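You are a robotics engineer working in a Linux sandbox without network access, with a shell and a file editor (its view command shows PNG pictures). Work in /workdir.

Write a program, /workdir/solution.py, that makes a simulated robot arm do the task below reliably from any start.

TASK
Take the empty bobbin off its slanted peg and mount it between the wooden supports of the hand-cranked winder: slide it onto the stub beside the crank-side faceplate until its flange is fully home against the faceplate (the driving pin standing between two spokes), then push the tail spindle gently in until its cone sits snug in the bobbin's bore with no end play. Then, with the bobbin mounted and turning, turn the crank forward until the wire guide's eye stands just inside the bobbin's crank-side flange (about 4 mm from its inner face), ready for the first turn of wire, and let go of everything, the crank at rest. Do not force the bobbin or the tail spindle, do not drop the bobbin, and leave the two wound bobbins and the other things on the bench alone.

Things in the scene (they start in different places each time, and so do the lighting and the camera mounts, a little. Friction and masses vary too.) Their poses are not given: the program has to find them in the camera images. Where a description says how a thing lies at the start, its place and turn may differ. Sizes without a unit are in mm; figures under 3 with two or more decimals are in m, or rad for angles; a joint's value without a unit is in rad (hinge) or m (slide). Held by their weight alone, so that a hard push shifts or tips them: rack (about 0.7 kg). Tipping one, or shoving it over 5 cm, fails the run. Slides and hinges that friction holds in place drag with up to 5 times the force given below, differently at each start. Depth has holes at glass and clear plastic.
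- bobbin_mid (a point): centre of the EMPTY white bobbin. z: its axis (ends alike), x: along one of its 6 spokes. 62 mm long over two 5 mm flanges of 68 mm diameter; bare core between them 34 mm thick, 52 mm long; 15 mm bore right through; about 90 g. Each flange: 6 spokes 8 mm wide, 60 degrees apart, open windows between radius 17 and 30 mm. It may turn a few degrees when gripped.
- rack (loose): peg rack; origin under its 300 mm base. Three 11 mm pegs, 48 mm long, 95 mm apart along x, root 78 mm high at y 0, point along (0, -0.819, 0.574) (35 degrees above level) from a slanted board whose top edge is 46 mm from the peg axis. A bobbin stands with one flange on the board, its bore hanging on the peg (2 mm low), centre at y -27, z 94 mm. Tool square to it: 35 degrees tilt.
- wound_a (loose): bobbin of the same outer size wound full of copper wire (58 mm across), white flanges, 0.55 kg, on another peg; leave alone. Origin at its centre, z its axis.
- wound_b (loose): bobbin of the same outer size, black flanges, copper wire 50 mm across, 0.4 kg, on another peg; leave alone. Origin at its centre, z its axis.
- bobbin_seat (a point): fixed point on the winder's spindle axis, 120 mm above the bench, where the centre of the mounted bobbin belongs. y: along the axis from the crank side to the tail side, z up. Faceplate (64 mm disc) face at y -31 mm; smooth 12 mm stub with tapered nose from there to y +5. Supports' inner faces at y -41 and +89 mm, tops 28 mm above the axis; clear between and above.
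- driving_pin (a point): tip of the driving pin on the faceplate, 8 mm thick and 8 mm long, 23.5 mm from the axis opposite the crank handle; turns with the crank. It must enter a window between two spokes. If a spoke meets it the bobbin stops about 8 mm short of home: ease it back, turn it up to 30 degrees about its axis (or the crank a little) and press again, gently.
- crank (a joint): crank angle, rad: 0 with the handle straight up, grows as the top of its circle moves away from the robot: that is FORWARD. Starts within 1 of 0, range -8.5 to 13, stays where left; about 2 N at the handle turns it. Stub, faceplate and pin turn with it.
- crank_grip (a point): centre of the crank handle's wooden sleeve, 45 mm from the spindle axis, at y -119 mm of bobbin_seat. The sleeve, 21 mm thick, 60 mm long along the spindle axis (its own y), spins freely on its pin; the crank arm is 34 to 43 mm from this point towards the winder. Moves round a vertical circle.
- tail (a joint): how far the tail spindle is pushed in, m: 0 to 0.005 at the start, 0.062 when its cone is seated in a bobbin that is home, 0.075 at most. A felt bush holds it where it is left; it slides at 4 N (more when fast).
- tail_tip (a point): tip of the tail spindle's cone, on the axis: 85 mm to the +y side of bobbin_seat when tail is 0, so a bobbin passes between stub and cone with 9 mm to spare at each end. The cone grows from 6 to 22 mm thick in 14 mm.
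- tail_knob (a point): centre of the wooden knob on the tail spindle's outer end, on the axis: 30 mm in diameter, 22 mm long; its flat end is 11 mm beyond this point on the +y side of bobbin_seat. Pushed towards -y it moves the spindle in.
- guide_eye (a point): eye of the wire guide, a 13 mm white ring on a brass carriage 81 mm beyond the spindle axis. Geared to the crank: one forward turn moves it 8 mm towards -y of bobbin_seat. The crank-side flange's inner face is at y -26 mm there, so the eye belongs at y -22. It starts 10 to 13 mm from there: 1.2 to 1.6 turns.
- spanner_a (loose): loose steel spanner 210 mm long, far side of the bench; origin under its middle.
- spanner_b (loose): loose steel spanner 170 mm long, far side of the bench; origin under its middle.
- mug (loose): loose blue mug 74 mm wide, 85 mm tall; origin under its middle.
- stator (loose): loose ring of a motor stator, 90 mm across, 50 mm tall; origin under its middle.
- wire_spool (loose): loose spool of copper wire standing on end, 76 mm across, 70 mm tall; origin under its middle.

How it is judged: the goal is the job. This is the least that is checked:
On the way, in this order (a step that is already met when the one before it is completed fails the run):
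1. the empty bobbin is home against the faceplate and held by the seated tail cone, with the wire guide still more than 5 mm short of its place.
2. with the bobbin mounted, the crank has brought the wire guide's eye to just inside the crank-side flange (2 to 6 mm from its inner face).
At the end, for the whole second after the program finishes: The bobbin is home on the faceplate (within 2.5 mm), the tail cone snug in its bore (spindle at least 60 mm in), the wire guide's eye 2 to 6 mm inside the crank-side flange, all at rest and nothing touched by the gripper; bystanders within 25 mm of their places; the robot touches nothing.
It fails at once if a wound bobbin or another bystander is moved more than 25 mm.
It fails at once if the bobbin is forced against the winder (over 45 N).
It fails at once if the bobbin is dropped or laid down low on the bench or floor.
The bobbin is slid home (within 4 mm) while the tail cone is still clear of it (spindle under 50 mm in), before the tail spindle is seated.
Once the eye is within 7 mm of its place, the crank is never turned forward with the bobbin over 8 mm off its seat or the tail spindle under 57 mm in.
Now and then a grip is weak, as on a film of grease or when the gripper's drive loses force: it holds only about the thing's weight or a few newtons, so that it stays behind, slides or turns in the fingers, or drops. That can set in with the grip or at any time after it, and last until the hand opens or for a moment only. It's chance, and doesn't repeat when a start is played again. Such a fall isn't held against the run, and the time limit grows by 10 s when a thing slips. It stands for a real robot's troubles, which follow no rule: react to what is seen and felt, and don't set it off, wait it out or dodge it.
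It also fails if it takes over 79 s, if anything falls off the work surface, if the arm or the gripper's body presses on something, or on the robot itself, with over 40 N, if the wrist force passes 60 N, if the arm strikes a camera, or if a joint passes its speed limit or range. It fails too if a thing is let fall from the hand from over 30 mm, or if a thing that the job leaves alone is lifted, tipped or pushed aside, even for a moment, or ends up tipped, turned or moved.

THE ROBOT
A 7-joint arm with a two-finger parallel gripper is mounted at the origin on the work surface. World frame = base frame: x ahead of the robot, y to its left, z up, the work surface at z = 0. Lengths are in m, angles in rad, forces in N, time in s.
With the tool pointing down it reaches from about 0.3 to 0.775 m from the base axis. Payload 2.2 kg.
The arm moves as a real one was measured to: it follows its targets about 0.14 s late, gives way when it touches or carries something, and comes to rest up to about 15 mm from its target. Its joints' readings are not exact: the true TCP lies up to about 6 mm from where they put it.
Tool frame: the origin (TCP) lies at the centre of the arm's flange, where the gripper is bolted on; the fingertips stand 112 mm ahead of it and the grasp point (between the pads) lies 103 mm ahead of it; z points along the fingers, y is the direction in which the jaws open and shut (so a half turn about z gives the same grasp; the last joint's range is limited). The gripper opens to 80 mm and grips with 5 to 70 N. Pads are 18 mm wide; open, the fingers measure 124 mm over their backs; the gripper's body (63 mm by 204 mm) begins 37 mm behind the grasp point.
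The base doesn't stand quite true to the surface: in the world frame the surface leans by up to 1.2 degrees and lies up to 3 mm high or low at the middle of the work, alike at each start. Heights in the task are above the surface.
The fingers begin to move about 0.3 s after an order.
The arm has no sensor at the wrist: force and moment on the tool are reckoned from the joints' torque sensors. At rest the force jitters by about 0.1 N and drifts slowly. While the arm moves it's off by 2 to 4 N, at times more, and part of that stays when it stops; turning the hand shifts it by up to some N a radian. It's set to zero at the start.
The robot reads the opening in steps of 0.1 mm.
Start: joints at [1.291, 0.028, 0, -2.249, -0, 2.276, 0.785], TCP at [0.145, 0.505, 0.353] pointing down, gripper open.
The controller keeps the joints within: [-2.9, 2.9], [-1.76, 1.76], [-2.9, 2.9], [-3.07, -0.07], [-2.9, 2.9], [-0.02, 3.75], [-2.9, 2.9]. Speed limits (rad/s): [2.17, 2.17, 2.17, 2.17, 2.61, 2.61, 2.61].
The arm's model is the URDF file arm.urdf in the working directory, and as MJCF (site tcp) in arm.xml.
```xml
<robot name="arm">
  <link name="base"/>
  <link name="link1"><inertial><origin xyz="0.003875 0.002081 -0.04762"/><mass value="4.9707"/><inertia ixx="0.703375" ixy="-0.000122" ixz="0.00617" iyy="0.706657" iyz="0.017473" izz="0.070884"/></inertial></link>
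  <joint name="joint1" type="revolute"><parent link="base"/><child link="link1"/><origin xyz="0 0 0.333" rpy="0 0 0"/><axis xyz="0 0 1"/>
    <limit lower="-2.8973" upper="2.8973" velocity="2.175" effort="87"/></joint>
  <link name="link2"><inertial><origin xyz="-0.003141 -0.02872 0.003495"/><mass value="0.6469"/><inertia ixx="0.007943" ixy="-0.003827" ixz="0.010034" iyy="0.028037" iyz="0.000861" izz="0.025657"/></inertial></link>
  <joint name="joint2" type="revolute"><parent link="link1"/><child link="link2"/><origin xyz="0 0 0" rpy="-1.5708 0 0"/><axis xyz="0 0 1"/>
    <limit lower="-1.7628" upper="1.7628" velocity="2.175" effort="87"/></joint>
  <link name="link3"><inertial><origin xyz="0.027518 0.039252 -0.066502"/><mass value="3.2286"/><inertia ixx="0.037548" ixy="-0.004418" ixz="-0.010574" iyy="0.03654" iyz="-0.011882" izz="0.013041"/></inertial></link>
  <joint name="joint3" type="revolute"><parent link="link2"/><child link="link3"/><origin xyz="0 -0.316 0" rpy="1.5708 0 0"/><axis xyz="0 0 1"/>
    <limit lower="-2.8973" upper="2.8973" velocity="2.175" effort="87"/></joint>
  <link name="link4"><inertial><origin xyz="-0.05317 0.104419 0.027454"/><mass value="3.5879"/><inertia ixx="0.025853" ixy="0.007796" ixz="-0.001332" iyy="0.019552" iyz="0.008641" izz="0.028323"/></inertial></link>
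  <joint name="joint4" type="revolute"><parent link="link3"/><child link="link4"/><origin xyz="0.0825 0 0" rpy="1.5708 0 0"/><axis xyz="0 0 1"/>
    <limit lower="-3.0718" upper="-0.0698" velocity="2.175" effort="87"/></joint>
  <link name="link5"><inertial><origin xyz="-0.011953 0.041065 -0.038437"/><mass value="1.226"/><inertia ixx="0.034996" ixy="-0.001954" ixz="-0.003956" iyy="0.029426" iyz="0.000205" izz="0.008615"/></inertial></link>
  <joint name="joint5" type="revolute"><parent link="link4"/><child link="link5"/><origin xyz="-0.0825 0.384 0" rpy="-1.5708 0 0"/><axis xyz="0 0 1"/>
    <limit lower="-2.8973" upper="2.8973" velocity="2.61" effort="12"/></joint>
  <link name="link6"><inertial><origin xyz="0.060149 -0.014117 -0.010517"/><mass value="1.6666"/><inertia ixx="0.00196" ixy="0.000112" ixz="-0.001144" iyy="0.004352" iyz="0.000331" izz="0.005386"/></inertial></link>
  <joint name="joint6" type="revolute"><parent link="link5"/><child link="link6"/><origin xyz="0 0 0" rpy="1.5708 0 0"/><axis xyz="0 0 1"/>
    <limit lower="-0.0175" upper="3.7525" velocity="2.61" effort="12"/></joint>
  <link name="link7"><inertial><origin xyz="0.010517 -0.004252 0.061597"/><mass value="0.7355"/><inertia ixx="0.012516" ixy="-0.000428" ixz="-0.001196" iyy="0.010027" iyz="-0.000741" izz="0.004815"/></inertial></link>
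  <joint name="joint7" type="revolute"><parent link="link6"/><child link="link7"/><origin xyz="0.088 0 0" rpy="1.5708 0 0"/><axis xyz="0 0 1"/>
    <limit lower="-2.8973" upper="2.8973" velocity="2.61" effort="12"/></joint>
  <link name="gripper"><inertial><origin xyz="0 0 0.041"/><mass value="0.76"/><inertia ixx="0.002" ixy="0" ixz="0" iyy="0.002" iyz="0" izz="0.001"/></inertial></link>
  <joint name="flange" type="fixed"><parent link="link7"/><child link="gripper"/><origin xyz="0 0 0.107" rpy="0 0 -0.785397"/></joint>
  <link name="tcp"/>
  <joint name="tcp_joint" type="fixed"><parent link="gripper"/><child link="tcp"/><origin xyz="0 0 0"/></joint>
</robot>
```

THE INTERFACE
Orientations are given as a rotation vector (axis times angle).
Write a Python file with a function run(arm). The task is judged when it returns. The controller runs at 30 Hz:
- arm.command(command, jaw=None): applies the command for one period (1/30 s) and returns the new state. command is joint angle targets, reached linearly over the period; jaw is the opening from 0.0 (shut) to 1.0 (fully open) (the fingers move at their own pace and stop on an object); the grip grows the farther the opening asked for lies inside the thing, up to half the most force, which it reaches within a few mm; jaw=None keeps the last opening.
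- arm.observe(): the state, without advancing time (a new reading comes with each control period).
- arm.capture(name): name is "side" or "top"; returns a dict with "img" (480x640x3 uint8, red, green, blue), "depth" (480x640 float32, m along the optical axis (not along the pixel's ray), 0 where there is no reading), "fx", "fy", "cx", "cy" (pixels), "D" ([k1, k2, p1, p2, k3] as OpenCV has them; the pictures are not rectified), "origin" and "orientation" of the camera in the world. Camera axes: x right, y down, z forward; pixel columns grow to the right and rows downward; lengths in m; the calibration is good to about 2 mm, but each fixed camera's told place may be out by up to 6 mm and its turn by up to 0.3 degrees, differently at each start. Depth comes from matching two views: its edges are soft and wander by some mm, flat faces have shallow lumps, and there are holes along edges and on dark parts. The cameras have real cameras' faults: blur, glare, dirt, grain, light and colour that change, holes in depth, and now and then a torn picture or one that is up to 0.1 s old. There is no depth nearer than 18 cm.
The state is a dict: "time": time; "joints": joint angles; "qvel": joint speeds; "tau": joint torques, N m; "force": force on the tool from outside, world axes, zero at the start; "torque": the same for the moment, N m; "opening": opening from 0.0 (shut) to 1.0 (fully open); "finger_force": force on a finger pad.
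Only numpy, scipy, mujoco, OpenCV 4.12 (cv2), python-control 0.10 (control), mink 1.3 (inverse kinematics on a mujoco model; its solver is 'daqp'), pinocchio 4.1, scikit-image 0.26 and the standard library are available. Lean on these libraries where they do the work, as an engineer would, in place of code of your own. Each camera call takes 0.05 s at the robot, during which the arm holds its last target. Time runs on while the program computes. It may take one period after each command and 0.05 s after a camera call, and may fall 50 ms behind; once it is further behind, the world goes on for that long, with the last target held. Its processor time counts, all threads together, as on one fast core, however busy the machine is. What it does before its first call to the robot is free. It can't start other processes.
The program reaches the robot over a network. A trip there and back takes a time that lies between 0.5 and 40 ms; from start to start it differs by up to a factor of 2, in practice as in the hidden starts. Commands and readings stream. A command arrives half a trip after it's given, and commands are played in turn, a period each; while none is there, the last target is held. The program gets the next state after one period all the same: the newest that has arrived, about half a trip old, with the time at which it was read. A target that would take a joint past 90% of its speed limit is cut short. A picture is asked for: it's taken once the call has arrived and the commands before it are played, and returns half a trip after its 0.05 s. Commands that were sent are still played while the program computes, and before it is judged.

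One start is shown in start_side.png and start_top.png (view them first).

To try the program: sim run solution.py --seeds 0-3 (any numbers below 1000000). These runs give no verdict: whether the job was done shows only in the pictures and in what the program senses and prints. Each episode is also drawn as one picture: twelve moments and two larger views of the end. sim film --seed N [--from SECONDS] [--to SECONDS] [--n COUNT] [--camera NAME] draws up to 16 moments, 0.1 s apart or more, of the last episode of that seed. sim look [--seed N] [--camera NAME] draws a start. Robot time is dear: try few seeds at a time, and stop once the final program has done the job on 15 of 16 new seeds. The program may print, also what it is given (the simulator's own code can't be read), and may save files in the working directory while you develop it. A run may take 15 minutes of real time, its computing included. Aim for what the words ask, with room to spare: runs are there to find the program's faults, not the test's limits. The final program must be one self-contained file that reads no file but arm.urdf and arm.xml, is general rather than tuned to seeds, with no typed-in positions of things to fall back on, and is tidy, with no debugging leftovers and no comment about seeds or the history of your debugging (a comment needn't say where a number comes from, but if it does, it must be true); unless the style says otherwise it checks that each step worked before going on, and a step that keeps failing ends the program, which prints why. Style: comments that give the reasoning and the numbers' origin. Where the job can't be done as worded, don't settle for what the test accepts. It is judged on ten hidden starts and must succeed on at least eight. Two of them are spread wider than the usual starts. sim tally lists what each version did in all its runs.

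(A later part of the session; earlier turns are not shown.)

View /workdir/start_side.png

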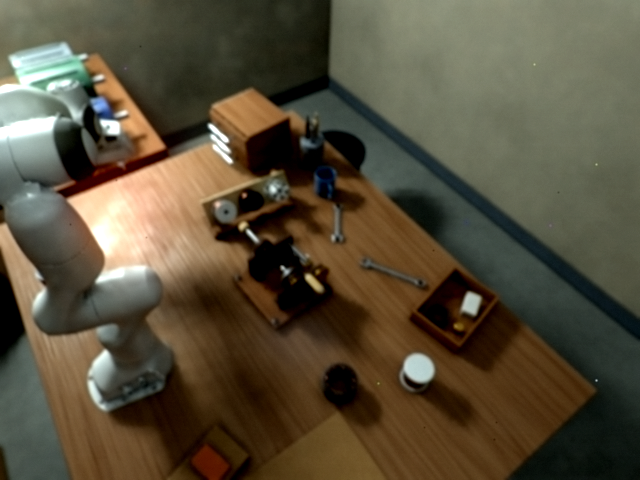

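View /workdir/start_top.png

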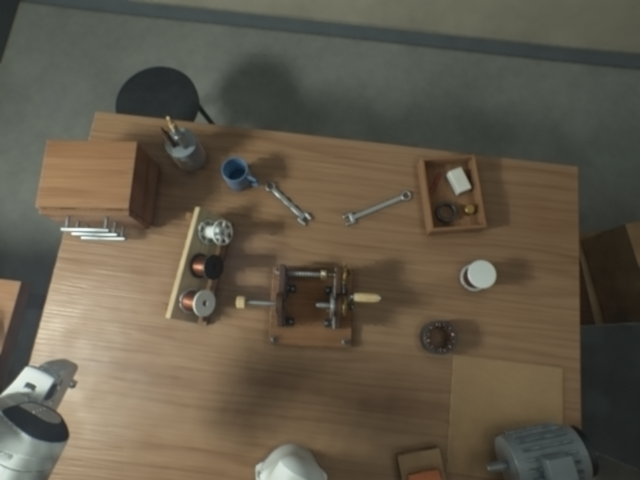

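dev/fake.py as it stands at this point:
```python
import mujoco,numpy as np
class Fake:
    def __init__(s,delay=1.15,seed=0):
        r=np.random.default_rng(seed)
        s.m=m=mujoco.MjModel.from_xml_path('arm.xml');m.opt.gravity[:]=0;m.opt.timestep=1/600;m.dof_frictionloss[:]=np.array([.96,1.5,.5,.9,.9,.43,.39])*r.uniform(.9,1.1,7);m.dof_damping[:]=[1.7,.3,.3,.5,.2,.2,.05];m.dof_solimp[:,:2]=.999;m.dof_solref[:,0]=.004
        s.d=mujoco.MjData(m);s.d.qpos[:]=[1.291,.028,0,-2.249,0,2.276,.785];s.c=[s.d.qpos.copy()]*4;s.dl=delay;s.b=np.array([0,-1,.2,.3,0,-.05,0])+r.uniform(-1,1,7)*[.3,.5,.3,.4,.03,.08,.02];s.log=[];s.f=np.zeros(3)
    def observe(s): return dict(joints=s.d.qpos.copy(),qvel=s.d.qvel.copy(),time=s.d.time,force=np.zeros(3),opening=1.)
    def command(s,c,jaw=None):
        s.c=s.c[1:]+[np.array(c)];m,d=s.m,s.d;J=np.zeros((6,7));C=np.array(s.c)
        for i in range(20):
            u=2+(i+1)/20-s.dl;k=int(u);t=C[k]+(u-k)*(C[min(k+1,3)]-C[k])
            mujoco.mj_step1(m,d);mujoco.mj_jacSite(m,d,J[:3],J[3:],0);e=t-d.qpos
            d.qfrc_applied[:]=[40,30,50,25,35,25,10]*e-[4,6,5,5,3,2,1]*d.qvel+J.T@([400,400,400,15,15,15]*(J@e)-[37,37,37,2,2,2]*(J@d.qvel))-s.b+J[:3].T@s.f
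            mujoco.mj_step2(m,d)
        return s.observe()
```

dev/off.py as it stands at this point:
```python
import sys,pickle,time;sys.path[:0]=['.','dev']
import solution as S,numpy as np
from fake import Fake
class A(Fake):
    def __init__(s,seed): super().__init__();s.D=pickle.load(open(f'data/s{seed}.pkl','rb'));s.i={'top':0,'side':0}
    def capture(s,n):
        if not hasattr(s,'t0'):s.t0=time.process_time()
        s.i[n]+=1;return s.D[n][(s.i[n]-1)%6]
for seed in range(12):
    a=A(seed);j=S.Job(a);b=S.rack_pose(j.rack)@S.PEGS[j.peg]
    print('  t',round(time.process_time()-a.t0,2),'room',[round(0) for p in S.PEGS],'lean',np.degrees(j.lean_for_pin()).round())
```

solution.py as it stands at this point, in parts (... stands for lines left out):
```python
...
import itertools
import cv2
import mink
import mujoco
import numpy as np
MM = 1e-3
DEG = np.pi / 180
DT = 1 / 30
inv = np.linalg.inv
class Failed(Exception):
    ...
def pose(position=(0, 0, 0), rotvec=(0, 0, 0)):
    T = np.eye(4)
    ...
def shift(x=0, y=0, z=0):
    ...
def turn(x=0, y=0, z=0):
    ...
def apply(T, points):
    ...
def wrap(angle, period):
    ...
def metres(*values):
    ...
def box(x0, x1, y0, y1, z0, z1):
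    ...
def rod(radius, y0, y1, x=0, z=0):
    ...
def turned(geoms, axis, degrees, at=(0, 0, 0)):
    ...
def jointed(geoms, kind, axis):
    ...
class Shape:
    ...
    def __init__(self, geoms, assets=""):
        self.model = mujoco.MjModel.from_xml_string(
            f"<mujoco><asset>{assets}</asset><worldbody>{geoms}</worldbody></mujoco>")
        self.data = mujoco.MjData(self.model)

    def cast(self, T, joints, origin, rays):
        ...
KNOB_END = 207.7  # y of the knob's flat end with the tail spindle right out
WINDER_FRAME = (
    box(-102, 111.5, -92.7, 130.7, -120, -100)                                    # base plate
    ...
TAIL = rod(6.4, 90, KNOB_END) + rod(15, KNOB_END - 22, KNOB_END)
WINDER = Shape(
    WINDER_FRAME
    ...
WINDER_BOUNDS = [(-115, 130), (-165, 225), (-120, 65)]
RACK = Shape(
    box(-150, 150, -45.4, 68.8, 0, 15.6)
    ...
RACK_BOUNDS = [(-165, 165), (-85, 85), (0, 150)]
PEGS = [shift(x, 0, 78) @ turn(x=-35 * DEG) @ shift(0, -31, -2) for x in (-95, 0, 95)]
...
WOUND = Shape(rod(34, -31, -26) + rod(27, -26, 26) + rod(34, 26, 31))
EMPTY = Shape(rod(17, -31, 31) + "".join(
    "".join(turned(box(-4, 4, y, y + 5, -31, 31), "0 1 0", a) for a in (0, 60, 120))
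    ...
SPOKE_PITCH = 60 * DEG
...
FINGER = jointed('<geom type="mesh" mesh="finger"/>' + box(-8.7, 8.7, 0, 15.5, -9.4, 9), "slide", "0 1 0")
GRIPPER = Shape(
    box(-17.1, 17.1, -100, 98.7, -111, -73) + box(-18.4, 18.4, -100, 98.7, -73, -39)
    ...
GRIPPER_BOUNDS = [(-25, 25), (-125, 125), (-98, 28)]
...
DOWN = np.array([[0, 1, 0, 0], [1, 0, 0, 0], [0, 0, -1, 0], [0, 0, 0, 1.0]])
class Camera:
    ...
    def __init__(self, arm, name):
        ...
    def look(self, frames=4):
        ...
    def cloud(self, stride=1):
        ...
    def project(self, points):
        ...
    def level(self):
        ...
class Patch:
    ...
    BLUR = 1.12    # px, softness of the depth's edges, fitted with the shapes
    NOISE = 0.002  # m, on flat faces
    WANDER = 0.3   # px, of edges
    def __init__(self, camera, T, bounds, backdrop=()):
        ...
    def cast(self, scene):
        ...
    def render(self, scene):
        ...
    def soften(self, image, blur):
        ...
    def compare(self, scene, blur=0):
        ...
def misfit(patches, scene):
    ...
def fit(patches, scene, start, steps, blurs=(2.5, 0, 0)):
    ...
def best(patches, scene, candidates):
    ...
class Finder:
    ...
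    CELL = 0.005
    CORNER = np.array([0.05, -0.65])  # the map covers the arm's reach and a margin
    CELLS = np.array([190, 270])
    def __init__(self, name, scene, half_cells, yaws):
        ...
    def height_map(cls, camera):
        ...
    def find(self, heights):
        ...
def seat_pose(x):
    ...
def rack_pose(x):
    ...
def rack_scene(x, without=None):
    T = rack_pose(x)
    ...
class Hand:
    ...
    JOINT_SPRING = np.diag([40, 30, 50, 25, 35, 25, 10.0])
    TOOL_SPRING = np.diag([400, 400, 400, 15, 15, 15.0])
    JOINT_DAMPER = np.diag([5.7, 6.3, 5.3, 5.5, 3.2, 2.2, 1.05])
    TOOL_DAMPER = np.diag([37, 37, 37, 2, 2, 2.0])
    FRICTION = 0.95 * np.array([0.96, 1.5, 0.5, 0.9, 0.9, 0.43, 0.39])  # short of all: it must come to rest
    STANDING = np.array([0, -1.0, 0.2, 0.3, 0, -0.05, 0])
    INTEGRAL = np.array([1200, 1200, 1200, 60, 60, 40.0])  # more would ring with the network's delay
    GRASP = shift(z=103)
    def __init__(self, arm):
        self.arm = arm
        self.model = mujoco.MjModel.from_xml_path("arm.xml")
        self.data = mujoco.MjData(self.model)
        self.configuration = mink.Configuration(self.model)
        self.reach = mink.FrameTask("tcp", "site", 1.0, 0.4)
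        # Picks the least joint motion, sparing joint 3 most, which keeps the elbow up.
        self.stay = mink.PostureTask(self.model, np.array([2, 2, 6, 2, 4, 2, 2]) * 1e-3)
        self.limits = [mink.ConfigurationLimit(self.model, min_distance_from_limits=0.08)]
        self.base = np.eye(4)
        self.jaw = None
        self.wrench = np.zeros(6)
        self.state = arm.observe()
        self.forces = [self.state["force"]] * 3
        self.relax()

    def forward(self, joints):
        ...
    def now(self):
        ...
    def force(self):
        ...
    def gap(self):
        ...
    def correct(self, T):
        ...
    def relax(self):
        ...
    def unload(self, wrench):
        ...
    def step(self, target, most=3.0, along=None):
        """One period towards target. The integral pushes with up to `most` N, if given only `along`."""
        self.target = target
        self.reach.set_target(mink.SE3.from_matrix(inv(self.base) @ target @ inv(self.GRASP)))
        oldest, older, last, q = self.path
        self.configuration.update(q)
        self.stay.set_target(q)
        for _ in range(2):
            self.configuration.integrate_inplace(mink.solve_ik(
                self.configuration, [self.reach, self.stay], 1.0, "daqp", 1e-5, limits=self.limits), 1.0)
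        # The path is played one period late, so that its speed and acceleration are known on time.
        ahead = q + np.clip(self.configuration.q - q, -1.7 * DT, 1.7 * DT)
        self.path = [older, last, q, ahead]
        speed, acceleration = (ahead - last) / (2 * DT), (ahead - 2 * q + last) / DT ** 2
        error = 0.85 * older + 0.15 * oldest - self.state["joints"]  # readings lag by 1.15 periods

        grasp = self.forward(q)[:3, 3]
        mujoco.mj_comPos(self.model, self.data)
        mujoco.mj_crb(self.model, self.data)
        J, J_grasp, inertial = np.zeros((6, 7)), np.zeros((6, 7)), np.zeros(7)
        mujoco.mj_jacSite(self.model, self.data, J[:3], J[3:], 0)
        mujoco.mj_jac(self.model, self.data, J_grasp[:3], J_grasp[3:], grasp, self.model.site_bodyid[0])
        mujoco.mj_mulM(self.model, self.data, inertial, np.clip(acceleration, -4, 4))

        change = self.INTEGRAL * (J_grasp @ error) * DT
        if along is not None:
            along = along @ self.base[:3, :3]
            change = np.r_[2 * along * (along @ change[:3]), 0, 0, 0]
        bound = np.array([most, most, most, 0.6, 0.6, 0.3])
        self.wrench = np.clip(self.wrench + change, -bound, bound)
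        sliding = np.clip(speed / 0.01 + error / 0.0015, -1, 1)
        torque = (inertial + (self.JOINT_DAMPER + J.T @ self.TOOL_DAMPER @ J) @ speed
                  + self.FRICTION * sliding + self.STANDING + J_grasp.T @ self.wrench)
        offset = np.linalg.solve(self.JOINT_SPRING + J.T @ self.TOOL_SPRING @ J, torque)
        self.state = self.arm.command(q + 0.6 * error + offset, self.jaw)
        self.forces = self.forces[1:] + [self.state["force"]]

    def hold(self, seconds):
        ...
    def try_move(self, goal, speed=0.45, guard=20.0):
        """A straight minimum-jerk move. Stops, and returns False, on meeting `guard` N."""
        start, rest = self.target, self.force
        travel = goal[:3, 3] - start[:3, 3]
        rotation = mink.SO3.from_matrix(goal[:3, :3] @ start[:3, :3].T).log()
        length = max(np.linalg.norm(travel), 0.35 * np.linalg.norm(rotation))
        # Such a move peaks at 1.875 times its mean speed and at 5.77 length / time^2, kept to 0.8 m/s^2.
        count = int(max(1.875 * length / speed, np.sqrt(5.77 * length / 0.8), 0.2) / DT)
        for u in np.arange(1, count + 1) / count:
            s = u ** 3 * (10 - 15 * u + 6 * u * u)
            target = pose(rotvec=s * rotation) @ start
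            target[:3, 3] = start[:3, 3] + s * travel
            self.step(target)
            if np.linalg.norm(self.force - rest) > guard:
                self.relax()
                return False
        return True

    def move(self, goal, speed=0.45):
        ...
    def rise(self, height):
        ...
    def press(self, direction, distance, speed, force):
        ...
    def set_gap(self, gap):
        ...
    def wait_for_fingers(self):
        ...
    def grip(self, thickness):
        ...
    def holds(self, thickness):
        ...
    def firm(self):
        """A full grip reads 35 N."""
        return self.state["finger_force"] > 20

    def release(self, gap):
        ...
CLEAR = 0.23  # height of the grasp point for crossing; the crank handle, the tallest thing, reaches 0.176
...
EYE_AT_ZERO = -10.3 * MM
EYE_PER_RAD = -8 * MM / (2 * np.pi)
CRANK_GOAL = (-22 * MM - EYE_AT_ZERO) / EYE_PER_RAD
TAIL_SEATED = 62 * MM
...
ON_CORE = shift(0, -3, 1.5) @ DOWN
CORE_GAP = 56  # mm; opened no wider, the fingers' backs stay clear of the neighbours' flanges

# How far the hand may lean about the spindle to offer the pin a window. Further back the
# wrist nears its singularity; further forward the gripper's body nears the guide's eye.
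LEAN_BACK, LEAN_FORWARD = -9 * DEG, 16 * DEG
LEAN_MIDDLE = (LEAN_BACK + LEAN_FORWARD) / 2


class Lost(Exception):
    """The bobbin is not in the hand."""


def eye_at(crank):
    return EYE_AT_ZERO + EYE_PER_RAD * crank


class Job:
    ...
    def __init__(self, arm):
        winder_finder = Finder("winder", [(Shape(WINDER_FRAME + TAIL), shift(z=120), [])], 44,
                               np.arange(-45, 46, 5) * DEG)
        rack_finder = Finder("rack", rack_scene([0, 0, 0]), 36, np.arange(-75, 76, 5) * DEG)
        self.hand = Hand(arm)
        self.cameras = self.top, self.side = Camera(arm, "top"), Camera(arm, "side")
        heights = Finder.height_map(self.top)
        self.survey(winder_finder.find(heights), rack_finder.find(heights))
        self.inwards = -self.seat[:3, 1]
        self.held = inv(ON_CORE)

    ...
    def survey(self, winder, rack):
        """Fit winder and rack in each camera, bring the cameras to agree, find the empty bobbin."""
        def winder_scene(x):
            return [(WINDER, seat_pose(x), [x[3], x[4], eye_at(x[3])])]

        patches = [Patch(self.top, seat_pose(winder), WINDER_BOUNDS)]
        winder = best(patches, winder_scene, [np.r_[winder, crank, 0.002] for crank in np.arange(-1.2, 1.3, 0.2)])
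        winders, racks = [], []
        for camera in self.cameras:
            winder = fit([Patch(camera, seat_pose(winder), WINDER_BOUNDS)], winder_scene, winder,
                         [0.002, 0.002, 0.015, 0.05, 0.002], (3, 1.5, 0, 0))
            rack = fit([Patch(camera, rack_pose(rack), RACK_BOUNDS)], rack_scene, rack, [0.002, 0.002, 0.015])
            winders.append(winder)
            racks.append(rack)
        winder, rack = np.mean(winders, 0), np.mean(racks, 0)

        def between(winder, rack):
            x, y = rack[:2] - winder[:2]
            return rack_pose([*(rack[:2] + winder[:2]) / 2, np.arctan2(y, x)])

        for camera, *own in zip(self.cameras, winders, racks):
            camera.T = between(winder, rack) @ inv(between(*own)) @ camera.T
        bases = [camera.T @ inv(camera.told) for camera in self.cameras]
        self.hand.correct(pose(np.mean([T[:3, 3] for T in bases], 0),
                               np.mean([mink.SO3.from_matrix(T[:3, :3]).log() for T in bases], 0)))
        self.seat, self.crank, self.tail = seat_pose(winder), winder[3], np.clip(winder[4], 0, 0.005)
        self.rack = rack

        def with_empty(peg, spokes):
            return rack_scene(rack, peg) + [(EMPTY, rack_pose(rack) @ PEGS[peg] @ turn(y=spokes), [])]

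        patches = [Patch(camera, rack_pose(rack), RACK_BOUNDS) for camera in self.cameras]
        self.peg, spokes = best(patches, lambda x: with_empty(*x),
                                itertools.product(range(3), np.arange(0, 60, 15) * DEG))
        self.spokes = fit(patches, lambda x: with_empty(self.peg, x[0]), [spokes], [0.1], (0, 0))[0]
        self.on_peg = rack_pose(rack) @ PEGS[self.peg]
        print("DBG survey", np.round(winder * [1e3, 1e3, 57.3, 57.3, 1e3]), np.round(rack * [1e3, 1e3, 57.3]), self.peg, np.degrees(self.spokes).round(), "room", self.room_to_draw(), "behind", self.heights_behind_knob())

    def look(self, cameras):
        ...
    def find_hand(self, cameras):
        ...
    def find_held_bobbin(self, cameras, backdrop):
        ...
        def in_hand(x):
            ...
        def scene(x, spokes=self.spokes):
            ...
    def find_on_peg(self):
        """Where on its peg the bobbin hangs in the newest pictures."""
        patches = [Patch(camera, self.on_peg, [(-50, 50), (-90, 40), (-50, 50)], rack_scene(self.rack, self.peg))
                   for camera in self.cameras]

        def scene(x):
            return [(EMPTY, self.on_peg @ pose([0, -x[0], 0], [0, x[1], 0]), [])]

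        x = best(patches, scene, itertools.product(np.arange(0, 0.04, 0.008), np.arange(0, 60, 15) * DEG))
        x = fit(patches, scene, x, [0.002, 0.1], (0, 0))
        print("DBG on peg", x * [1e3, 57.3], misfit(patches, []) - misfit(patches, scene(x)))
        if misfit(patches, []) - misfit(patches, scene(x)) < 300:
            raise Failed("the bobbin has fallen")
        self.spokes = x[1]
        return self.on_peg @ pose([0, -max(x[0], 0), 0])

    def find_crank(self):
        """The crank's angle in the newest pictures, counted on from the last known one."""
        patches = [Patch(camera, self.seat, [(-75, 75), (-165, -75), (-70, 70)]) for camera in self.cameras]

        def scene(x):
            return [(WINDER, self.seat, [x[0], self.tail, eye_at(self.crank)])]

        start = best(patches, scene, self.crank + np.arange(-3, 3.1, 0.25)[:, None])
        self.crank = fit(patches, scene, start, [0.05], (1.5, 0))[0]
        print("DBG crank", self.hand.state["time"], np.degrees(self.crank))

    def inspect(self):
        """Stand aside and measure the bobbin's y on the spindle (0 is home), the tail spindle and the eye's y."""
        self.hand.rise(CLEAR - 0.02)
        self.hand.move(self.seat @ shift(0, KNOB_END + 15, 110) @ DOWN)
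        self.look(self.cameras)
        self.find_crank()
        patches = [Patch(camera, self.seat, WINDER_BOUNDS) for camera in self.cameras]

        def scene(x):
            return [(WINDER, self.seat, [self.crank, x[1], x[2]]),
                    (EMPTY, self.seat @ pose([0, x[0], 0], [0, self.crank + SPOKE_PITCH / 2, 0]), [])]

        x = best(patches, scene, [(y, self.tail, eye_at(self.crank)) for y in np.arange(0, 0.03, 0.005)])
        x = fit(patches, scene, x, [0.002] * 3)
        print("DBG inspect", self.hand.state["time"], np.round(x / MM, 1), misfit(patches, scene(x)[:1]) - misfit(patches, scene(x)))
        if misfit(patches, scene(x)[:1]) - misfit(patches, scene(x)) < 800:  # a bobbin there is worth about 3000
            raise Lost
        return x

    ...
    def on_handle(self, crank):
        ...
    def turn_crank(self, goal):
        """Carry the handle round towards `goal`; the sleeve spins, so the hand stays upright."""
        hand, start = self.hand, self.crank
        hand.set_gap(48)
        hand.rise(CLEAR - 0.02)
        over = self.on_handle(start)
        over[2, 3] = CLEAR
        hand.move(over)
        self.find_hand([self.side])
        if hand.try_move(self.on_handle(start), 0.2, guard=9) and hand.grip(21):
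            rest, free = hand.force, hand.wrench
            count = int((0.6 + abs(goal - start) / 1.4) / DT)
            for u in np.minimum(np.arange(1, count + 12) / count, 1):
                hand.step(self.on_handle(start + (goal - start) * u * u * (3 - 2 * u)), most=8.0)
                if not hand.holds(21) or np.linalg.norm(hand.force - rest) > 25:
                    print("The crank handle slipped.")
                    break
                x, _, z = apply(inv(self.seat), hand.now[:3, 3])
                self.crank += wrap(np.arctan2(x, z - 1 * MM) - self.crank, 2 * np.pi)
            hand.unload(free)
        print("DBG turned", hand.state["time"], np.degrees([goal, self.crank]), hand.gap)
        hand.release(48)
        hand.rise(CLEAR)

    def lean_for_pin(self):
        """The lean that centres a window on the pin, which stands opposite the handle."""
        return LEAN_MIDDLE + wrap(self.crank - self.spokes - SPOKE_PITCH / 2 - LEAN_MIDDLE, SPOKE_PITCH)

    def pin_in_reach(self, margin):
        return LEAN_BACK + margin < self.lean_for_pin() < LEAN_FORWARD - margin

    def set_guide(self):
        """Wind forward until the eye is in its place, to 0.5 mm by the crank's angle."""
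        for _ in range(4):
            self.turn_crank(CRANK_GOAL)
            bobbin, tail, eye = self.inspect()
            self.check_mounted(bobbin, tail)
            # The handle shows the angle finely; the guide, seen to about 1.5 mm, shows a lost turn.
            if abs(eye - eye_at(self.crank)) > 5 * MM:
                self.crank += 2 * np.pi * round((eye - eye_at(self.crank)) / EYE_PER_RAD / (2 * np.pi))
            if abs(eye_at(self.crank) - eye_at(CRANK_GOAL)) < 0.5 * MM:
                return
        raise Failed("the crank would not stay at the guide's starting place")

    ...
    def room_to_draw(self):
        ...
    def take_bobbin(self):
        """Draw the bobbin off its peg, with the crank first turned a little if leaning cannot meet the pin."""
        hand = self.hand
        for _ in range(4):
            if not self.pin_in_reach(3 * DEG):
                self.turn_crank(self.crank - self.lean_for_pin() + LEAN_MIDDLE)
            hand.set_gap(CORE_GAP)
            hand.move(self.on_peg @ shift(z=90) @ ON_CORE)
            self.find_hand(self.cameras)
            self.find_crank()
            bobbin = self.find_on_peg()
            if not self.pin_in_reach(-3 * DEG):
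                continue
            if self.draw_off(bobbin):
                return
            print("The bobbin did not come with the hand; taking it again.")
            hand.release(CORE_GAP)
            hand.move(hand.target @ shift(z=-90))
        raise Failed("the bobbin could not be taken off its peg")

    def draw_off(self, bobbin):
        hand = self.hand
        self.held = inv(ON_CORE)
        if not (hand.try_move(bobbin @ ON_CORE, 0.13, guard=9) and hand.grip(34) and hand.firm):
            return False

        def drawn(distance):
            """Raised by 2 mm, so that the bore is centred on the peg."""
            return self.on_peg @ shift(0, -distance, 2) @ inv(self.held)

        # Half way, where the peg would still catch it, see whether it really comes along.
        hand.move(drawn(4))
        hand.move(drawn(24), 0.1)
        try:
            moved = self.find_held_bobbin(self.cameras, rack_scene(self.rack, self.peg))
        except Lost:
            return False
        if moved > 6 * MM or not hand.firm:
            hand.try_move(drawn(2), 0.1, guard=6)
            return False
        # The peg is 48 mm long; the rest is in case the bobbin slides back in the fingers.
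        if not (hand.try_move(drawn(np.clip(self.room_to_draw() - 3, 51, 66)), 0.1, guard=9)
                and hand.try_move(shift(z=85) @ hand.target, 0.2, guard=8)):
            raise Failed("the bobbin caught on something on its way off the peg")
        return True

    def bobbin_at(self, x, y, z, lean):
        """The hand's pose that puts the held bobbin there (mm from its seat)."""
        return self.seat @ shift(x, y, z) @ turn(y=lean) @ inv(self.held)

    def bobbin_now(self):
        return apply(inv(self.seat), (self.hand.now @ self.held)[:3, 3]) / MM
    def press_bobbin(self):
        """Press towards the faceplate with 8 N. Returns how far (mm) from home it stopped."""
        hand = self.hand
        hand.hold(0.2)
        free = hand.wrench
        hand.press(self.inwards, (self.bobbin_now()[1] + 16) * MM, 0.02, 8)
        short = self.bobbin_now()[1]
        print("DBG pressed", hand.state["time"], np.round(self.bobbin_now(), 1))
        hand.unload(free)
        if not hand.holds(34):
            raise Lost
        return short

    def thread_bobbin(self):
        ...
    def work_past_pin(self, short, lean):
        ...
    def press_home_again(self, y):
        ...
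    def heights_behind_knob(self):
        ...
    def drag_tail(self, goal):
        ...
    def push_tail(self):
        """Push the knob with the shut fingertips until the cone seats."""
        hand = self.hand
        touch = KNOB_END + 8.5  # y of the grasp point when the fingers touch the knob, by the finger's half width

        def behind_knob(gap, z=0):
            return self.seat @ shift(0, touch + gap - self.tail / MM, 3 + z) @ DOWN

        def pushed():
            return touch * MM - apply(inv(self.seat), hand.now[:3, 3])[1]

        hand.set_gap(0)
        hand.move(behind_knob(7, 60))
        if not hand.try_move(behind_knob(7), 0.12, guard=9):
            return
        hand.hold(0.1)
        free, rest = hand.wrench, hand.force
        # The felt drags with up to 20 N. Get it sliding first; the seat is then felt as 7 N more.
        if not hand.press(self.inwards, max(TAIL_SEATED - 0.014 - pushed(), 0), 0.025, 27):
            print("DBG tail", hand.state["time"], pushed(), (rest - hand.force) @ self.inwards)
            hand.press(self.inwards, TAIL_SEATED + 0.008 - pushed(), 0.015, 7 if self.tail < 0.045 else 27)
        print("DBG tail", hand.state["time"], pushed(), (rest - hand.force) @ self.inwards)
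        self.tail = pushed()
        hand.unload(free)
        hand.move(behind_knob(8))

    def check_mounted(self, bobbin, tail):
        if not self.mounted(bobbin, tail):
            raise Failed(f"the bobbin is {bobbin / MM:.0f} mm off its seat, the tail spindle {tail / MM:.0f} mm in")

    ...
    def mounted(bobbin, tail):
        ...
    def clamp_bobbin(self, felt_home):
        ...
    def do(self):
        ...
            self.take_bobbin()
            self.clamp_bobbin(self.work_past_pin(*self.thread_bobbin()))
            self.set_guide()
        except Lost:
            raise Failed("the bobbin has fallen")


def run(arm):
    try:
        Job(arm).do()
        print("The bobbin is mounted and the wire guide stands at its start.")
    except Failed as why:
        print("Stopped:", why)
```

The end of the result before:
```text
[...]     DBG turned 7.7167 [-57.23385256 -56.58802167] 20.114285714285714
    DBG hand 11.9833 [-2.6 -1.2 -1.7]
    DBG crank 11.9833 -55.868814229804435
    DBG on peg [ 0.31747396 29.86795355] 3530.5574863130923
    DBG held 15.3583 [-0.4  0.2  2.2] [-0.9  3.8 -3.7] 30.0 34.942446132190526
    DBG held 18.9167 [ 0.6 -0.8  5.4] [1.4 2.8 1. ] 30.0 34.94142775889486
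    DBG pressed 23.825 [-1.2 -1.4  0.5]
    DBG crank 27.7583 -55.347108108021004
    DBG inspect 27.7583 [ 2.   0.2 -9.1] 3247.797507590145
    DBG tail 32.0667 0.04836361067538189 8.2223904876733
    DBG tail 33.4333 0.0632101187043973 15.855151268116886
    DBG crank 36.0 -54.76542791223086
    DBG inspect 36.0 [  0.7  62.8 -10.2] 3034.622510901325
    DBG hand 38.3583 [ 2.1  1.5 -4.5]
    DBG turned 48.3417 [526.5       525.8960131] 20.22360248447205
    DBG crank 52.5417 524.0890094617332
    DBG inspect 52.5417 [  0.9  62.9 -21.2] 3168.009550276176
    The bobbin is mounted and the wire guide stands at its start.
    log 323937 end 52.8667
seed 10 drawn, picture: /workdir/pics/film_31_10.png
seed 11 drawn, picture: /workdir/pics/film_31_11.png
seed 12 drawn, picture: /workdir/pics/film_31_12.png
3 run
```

```bash
cd /workdir; python - <<'E'
exec(open('dev/ed.py').read())
# --- hand
rep('''        self.data = mujoco.MjData(self.model)
        self.configuration''','''        self.model.jnt_range[3, 1] = -0.55  # the elbow is stretched out, and singular, at -0.47
        self.data = mujoco.MjData(self.model)
        self.configuration''')
rep('mink.FrameTask("tcp", "site", 1.0, 0.4)','mink.FrameTask("tcp", "site", 1.0, 0.4, lm_damping=5.0)')
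rep('''        change = self.INTEGRAL * (J_grasp @ error) * DT
''','''        self.lag = np.linalg.norm(J_grasp[:3] @ error)
        change = self.INTEGRAL * (J_grasp @ error) * DT
''')
rep('''            if np.linalg.norm(self.force - rest) > guard:
''','''            # The force reading wanders by some N in motion; a real contact also holds the hand back.
            if np.linalg.norm(self.force - rest) > guard and self.lag > 2 * MM:
''')
rep('''        self.wrench = np.zeros(6)
''','''        self.wrench, self.lag = np.zeros(6), 0.0
''')
rep('["finger_force"] > 20','["finger_force"] > 30')
# --- survey with the rack as backdrop
rep('''            winder = fit([Patch(camera, seat_pose(winder), WINDER_BOUNDS)], winder_scene, winder,
                         [0.002, 0.002, 0.015, 0.05, 0.002], (3, 1.5, 0, 0))
            rack = fit([Patch(camera, rack_pose(rack), RACK_BOUNDS)], rack_scene, rack, [0.002, 0.002, 0.015])
''','''            rack = fit([Patch(camera, rack_pose(rack), RACK_BOUNDS)], rack_scene, rack, [0.002, 0.002, 0.015])
            winder = fit([Patch(camera, seat_pose(winder), WINDER_BOUNDS, rack_scene(rack))], winder_scene, winder,
                         [0.002, 0.002, 0.015, 0.05, 0.002], (3, 1.5, 0, 0))
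''')
rep('''        patches = [Patch(camera, self.seat, WINDER_BOUNDS) for camera in self.cameras]
''','''        patches = [Patch(camera, self.seat, WINDER_BOUNDS, rack_scene(self.rack, self.peg)) for camera in self.cameras]
''')
rep('''        heights = Finder.height_map(self.top)
        self.survey(winder_finder.find(heights), rack_finder.find(heights))
        self.inwards = -self.seat[:3, 1]
        self.held = inv(ON_CORE)
''','''        self.heights = Finder.height_map(self.top)
        self.survey(winder_finder.find(self.heights), rack_finder.find(self.heights))
        self.heights = Finder.height_map(self.top)
        self.out_of_view = self.hand.now
        self.inwards = -self.seat[:3, 1]
        self.held = inv(ON_CORE)
        self.tail_drag = 20.0  # the most it may be, until it is felt
''')
rep('''        self.heights = Finder.height_map(self.top)
        self.survey(winder_finder.find(self.heights), rack_finder.find(self.heights))
        self.heights = Finder.height_map(self.top)
''','''        heights = Finder.height_map(self.top)
        self.survey(winder_finder.find(heights), rack_finder.find(heights))
        self.heights = Finder.height_map(self.top)  # anew, as the survey has moved the cameras
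''')
rep('''        """Where on its peg the bobbin hangs in the newest pictures."""''','''        """Where on its peg the bobbin hangs in the newest pictures; None if it is not there."""''')
rep('''        if misfit(patches, []) - misfit(patches, scene(x)) < 300:
            raise Failed("the bobbin has fallen")
''','''        if misfit(patches, []) - misfit(patches, scene(x)) < BOBBIN_SEEN:
            return None
''')
rep('''< 800:  # a bobbin there is worth about 3000
''','''< BOBBIN_SEEN:
''')
rep('''

class Lost(''','''
# A bobbin in plain view of both cameras takes about 3300 off the misfit.
BOBBIN_SEEN = 1000


class Lost(''')
rep('''    def find_crank(self):''','''    def find_fallen(self):
        """The pose of the fallen bobbin in the newest pictures: it is what has risen since the start."""
        heights = Finder.height_map(self.top)
        risen = (heights - self.heights > 0.015) & (heights < 0.12)  # above that are the crank and the arm
        _, _, _, (column, row) = cv2.minMaxLoc(cv2.GaussianBlur(risen.astype(np.float32), (0, 0), 5))
        place = pose([*(Finder.CORNER + (np.array([row, column]) + 0.5) * Finder.CELL), 0])
        patches = [Patch(camera, place, [(-75, 75), (-75, 75), (0, 110)], None) for camera in self.cameras]

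        def lying(x):
            return place @ pose(x[:3], [0, 0, x[3]]) @ turn(x=x[4])

        def scene(x, spokes=0):
            return [(EMPTY, lying(x) @ turn(y=spokes), [])]

        # On its rims or on end, on the bench or on the winder's 20 mm base plate.
        attitudes = [(yaw, 0) for yaw in np.arange(0, 180, 15) * DEG] + [(0, 90 * DEG)]
        x = best(patches, scene, [(0, 0, z, *attitude) for z in (0.034, 0.054) for attitude in attitudes])
        x = fit(patches, scene, x, [0.002] * 3 + [0.06] * 2, (3, 1.5, 0, 0))
        x[3:] = (x[3] - np.pi, -x[4]) if x[3] > 55 * DEG else x[3:]  # ends alike; this spares the last joint
        self.spokes = best(patches, lambda spokes: scene(x, spokes), np.arange(0, 60, 5) * DEG)
        print("DBG fallen", self.hand.state["time"], np.round(apply(inv(self.seat), lying(x)[:3, 3]) / MM), np.degrees(x[3:]).round(), np.degrees(self.spokes), misfit(patches, []) - misfit(patches, scene(x, self.spokes)))
        if misfit(patches, []) - misfit(patches, scene(x, self.spokes)) < BOBBIN_SEEN:
            raise Failed("the bobbin has fallen out of sight")
        return lying(x)

    def find_crank(self):''')
rep('''            if not self.pin_in_reach(3 * DEG):
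                self.turn_crank(self.crank - self.lean_for_pin() + LEAN_MIDDLE)
            hand.set_gap''','''            self.line_up_pin()
            hand.set_gap''')
rep('''            bobbin = self.find_on_peg()
''','''            bobbin = self.find_on_peg()
            if bobbin is None:
                raise Lost
''')
rep('''    def set_guide(self):''','''    def line_up_pin(self):
        """Turn the crank a little if leaning cannot bring a window to the pin."""
        if not self.pin_in_reach(3 * DEG):
            self.turn_crank(self.crank - self.lean_for_pin() + LEAN_MIDDLE)

    def set_guide(self):''')
rep('''"""Draw the bobbin off its peg, with the crank first turned a little if leaning cannot meet the pin."""''','''"""Line up the pin while the hand is still empty, then take the bobbin off its peg."""''')
rep('''    def draw_off(self, bobbin):
''','''    def draw_off(self, bobbin):
        """Grip the core and draw it clear of the peg. If the grip is bad, leave it on the peg and say so."""
''')
rep('''    def bobbin_at(self,''','''    def room_to_lift(self, grip):
        """Whether the fingers, the gripper's body and the bobbin all lie above the scene's heights."""
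        parts = [((-9, 9), (-44, 44), 9), ((-9, 9), (-58, 58), -20), ((-31, 31), (-31, 31), 0),
                 ((-24, 24), (-104, 104), -37), ((-48, 48), (-48, 84), -103)]
        points = apply(grip, MM * np.array([(x, y, z) for xs, ys, z in parts
                                            for x in np.linspace(*xs, 9) for y in np.linspace(*ys, 25)]))
        cells = np.clip((points[:, :2] - Finder.CORNER) // Finder.CELL, 0, Finder.CELLS - 1).astype(int)
        return np.all(points[:, 2] > self.heights[tuple(cells.T)] + 3 * MM)

    def recover_bobbin(self):
        """Take the bobbin up again after it has slipped out of the hand."""
        hand = self.hand
        print("The bobbin slipped out of the hand; looking for it.")
        hand.set_gap(CORE_GAP)
        hand.rise(CLEAR)
        hand.move(self.out_of_view)
        self.look(self.cameras)
        if self.find_on_peg() is not None:
            return self.take_bobbin()
        bobbin = self.find_fallen()
        for _ in range(6):
            self.look(self.cameras)
            before, bobbin = bobbin, self.find_fallen()
            if np.linalg.norm((bobbin - before)[:3, 3]) < 2 * MM:
                break
        else:
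            raise Failed("the fallen bobbin keeps rolling")
        if abs(bobbin[2, 1]) > 0.4 or not 0.3 < np.hypot(*bobbin[:2, 3]) < 0.775:
            raise Failed("the fallen bobbin stands on end or lies out of reach")
        for roll in np.array([0, 12, -12, 24, -24]) * DEG:
            grip = bobbin @ turn(y=roll) @ DOWN
            if self.room_to_lift(grip):
                break
        else:
            raise Failed("the fallen bobbin lies where the hand does not fit")
        self.spokes -= roll
        self.held = inv(DOWN)
        self.line_up_pin()
        hand.set_gap(CORE_GAP + 10)
        over = pose([0, 0, CLEAR - grip[2, 3]]) @ grip
        hand.move(over)
        self.find_hand([self.side])
        if not (hand.try_move(grip, 0.25, guard=8) and hand.grip(34)):
            hand.release(CORE_GAP + 10)
            raise Lost
        if not hand.try_move(over, 0.25, guard=8):
            raise Failed("the fallen bobbin is caught under something")

    def bobbin_at(self,''')
rep('''            hand.unload(free)
        hand.release(46)
''','''            hand.unload(free)
        hand.release(46)
        hand.move(shift(z=60) @ hand.target)
''')
i=s.index('        # The felt drags with up to 20 N.');j=s.index('def run(arm)')
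s=s[:i]+'''
        def push():
            return (rest - hand.force) @ self.inwards

        # Learn the felt's drag while the cone is still 14 mm out; the seat is then felt as 7 N more.
        stalled = False
        if self.tail < TAIL_SEATED - 20 * MM:
            stalled = hand.press(self.inwards, TAIL_SEATED - 14 * MM - pushed(), 0.025, 27)
            self.tail_drag = min(push(), 22)
            print("DBG tail", hand.state["time"], pushed(), push())
        if not stalled:
            stalled = hand.press(self.inwards, TAIL_SEATED + 7 * MM - pushed(), 0.015, self.tail_drag + 7 - push())
        print("DBG tail", hand.state["time"], pushed(), push())
        self.tail = pushed()
        hand.unload(free)
        hand.move(behind_knob(8))
        return stalled and self.tail > TAIL_SEATED - 4 * MM

    @staticmethod
    def mounted(bobbin, tail):
        """A bobbin caught on the pin would be 8 mm out on both counts; each is seen to about 2 mm."""
        return (bobbin + TAIL_SEATED - tail) / 2 < 3.5 * MM

    def clamp_bobbin(self, felt_home):
        """See that the bobbin is home, pressing it again if not, and seat the tail cone in it."""
        felt_seated = False
        for _ in range(6):
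            bobbin, tail, _ = self.inspect()
            if felt_seated and self.mounted(bobbin, tail):
                return
            self.tail = max(tail, 0)
            # Until the cone lifts it the bobbin droops, and its middle may stand a few mm out.
            if bobbin > 6 * MM or not felt_home:
                print("The bobbin is not home; pressing it again.")
                if self.tail > 35 * MM:
                    self.drag_tail(20 * MM)
                    self.hand.rise(CLEAR - 0.02)
                felt_home, felt_seated = self.press_home_again(bobbin), False
            else:
                if self.heights_behind_knob() > 0.110:  # the fingertips come down to 0.114
                    self.drag_tail(self.tail + 25 * MM)
                felt_seated = self.push_tail()
        raise Failed("the bobbin could not be clamped home")

    def do(self):
        fetch = self.take_bobbin
        for _ in range(3):
            try:
                fetch()
                self.clamp_bobbin(self.work_past_pin(*self.thread_bobbin()))
                return self.set_guide()
            except Lost:
                fetch = self.recover_bobbin
        raise Failed("the bobbin keeps slipping out of the hand")


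'''+s[j:]
rep('''            self.check_mounted(bobbin, tail)
''','''            if not self.mounted(bobbin, tail):
                raise Failed("the bobbin has worked loose")
''')
rep('''        """Push the knob with the shut fingertips until the cone seats."""''','''        """Push the knob with the shut fingertips. Returns whether the cone was felt to seat."""''')
rep('''0.12, guard=9):
            return
''','''0.12, guard=9):
            return False
''')
save()
E
cat > dev/ext.py <<'E'
import sys;sys.path[:0]=['.','dev']
from solution import *;from fake import Fake
np.set_printoptions(precision=2,suppress=True,linewidth=170)
def trial(w,r,peg,lean):
    h=Hand(Fake(1.3,1));st=h.step;L=[];out=[]
    def step(T,*a,**k): st(T,*a,**k);L.append(np.r_[h.state['qvel'],h.state['joints']])
    h.step=step
    def mv(T,sp=.45,name=None):
        h.move(T,sp)
        if name:h.hold(.3);out.append('%s %.1f/%.1f'%(name,np.linalg.norm((h.now-T)[:3,3])*1e3,np.degrees(np.linalg.norm(mink.SO3.from_matrix((inv(T)@h.now)[:3,:3]).log()))))
    S=seat_pose(w);P=rack_pose(r)@PEGS[peg];c=lambda a:S@shift(45*np.sin(a),-127,45*np.cos(a))@DOWN
    o=c(1);o[2,3]=CLEAR;mv(o,name='ch');mv(c(1),.2,'c');mv(o)
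    mv(P@shift(z=90)@ON_CORE,name='rh');mv(P@ON_CORE,.13,'r');mv(P@shift(0,-66,0)@ON_CORE,.1);mv(shift(z=85)@h.target,.2)
    b=lambda y,z:S@shift(0,y,z)@turn(y=lean*DEG)@ON_CORE
    mv(b(45,90),.35,'wh');mv(b(45,0),.1,'w');mv(b(0,0),.04,'home');h.rise(.21);mv(S@shift(0,222,110)@DOWN);mv(S@shift(0,222,3)@DOWN,.12,'k');mv(S@shift(0,155,3)@DOWN,.05);h.rise(.21);mv(o);mv(c(1),.2)
    e=0
    for u in np.linspace(0,1,200):h.step(c(1+8.2*u*u*(3-2*u)));e=max(e,h.lag)
    L=np.array(L);print(np.array(w),np.array(r),peg,lean,'v',abs(L[:,:7]).max().round(2),'q3',abs(L[:,9]).max().round(2),'q6',L[:,12].max().round(2),'crank %.1f'%(e*1e3),*out)
for a in [((.40,-.03,.2),(.38,.3,0),0,-9),((.40,-.15,-.2),(.38,.3,.5),0,-9),((.38,.06,-.2),(.45,.4,-.7),0,-9),((.38,.06,.25),(.45,.4,-.7),0,16),((.66,-.2,.2),(.64,.27,0),2,16),((.66,-.2,-.2),(.6,.4,0),2,-9),((.52,-.1,0),(.6,.38,.5),2,0),((.52,-.1,0),(.62,.36,-.7),2,0)]: trial(*a)
E
export OMP_NUM_THREADS=1; python dev/ext.py; python dev/off.py | grep -A1 DBG
```

```text
[ 0.4  -0.03  0.2 ] [0.38 0.3  0.  ] 0 -9 v 1.7 q3 0.63 q6 2.97 crank 1.3 ch 0.5/0.1 c 0.2/0.0 rh 0.9/0.1 r 0.3/0.0 wh 1.0/0.1 w 0.3/0.0 home 0.6/0.1 k 0.1/0.0
[ 0.4  -0.15 -0.2 ] [0.38 0.3  0.5 ] 0 -9 v 1.29 q3 0.6 q6 2.94 crank 1.3 ch 0.3/0.1 c 0.6/0.0 rh 0.9/0.2 r 0.2/0.0 wh 0.7/0.1 w 0.4/0.0 home 0.6/0.1 k 0.4/0.1
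[ 0.38  0.06 -0.2 ] [ 0.45  0.4  -0.7 ] 0 -9 v 1.46 q3 0.45 q6 2.94 crank 1.3 ch 0.8/0.0 c 0.3/0.0 rh 0.8/0.0 r 0.3/0.1 wh 0.7/0.1 w 0.8/0.1 home 0.3/0.1 k 0.2/0.0
[0.38 0.06 0.25] [ 0.45  0.4  -0.7 ] 0 16 v 1.62 q3 0.45 q6 2.85 crank 1.4 ch 0.8/0.0 c 0.4/0.0 rh 0.8/0.0 r 0.2/0.1 wh 0.3/0.1 w 0.5/0.0 home 0.6/0.0 k 0.3/0.0
[ 0.66 -0.2   0.2 ] [0.64 0.27 0.  ] 2 16 v 1.7 q3 0.6 q6 2.41 crank 1.3 ch 0.5/0.0 c 0.5/0.0 rh 35.6/1.8 r 15.9/0.7 wh 0.4/0.1 w 0.1/0.1 home 0.2/0.1 k 0.2/0.0
[ 0.66 -0.2  -0.2 ] [0.6 0.4 0. ] 2 -9 v 1.89 q3 0.62 q6 2.5 crank 1.4 ch 0.4/0.1 c 0.3/0.0 rh 70.3/3.5 r 44.8/2.0 wh 0.9/0.0 w 0.6/0.0 home 0.4/0.1 k 0.3/0.0
[ 0.52 -0.1   0.  ] [0.6  0.38 0.5 ] 2 0 v 1.75 q3 0.78 q6 2.56 crank 1.4 ch 0.5/0.1 c 0.3/0.0 rh 22.6/0.4 r 11.5/0.4 wh 0.3/0.1 w 0.7/0.0 home 0.3/0.1 k 0.4/0.0
[ 0.52 -0.1   0.  ] [ 0.62  0.36 -0.7 ] 2 0 v 1.94 q3 0.47 q6 2.62 crank 1.5 ch 0.5/0.1 c 0.3/0.0 rh 78.2/4.5 r 38.7/2.0 wh 0.3/0.1 w 0.2/0.0 home 0.4/0.1 k 0.2/0.0
DBG survey [ 511. -145.   -8.   50.    2.] [631. 267.   0.] 1 30.0 room 1000.0 behind -inf
  t 1.34 room [0, 0, 0] lean -10.0
DBG survey [619. -99.   7.  -4.   2.] [570. 225.   4.] 1 28.0 room 59.810084369001004 behind -inf
  t 1.31 room [0, 0, 0] lean -2.0
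DBG survey [ 513. -131.   -7.   43.    3.] [537. 257. -30.] 0 33.0 room 1000.0 behind -inf
  t 1.65 room [0, 0, 0] lean -21.0
DBG survey [ 517. -152.    1.   26.    1.] [407. 387.   3.] 0 28.0 room 1000.0 behind -inf
  t 1.31 room [0, 0, 0] lean 28.0
DBG survey [516. -57.  -7.  -3.   0.] [472. 381.  -8.] 2 31.0 room 1000.0 behind -inf
  t 1.2 room [0, 0, 0] lean -4.0
DBG survey [441. -54.  -3.  21.   2.] [498. 241. -34.] 2 29.0 room 1000.0 behind 0.09753183249873687
  t 1.18 room [0, 0, 0] lean 22.0
DBG survey [536. -79.  -2.  43.   1.] [482. 383.   3.] 2 30.0 room 1000.0 behind -inf
  t 1.2 room [0, 0, 0] lean -17.0
DBG survey [515.  -7.  -4. -26.   5.] [517. 331.  21.] 0 29.0 room 1000.0 behind -inf
  t 1.18 room [0, 0, 0] lean -25.0
DBG survey [ 477. -137.    5.  -52.    4.] [527. 246.  -8.] 2 32.0 room 1000.0 behind -inf
  t 1.4 room [0, 0, 0] lean 7.0
DBG survey [ 593. -113.    5.  -43.   -0.] [489. 262.   6.] 1 28.0 room 1000.0 behind -inf
  t 1.21 room [0, 0, 0] lean 19.0
DBG survey [ 541. -182.   -1.  -38.    1.] [488. 211.  -3.] 2 31.0 room 1000.0 behind -inf
  t 1.25 room [0, 0, 0] lean 22.0
DBG survey [ 563. -158.   -7.   46.    0.] [546. 293. -32.] 1 32.0 room 1000.0 behind -inf
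  t 1.15 room [0, 0, 0] lean -16.0
```

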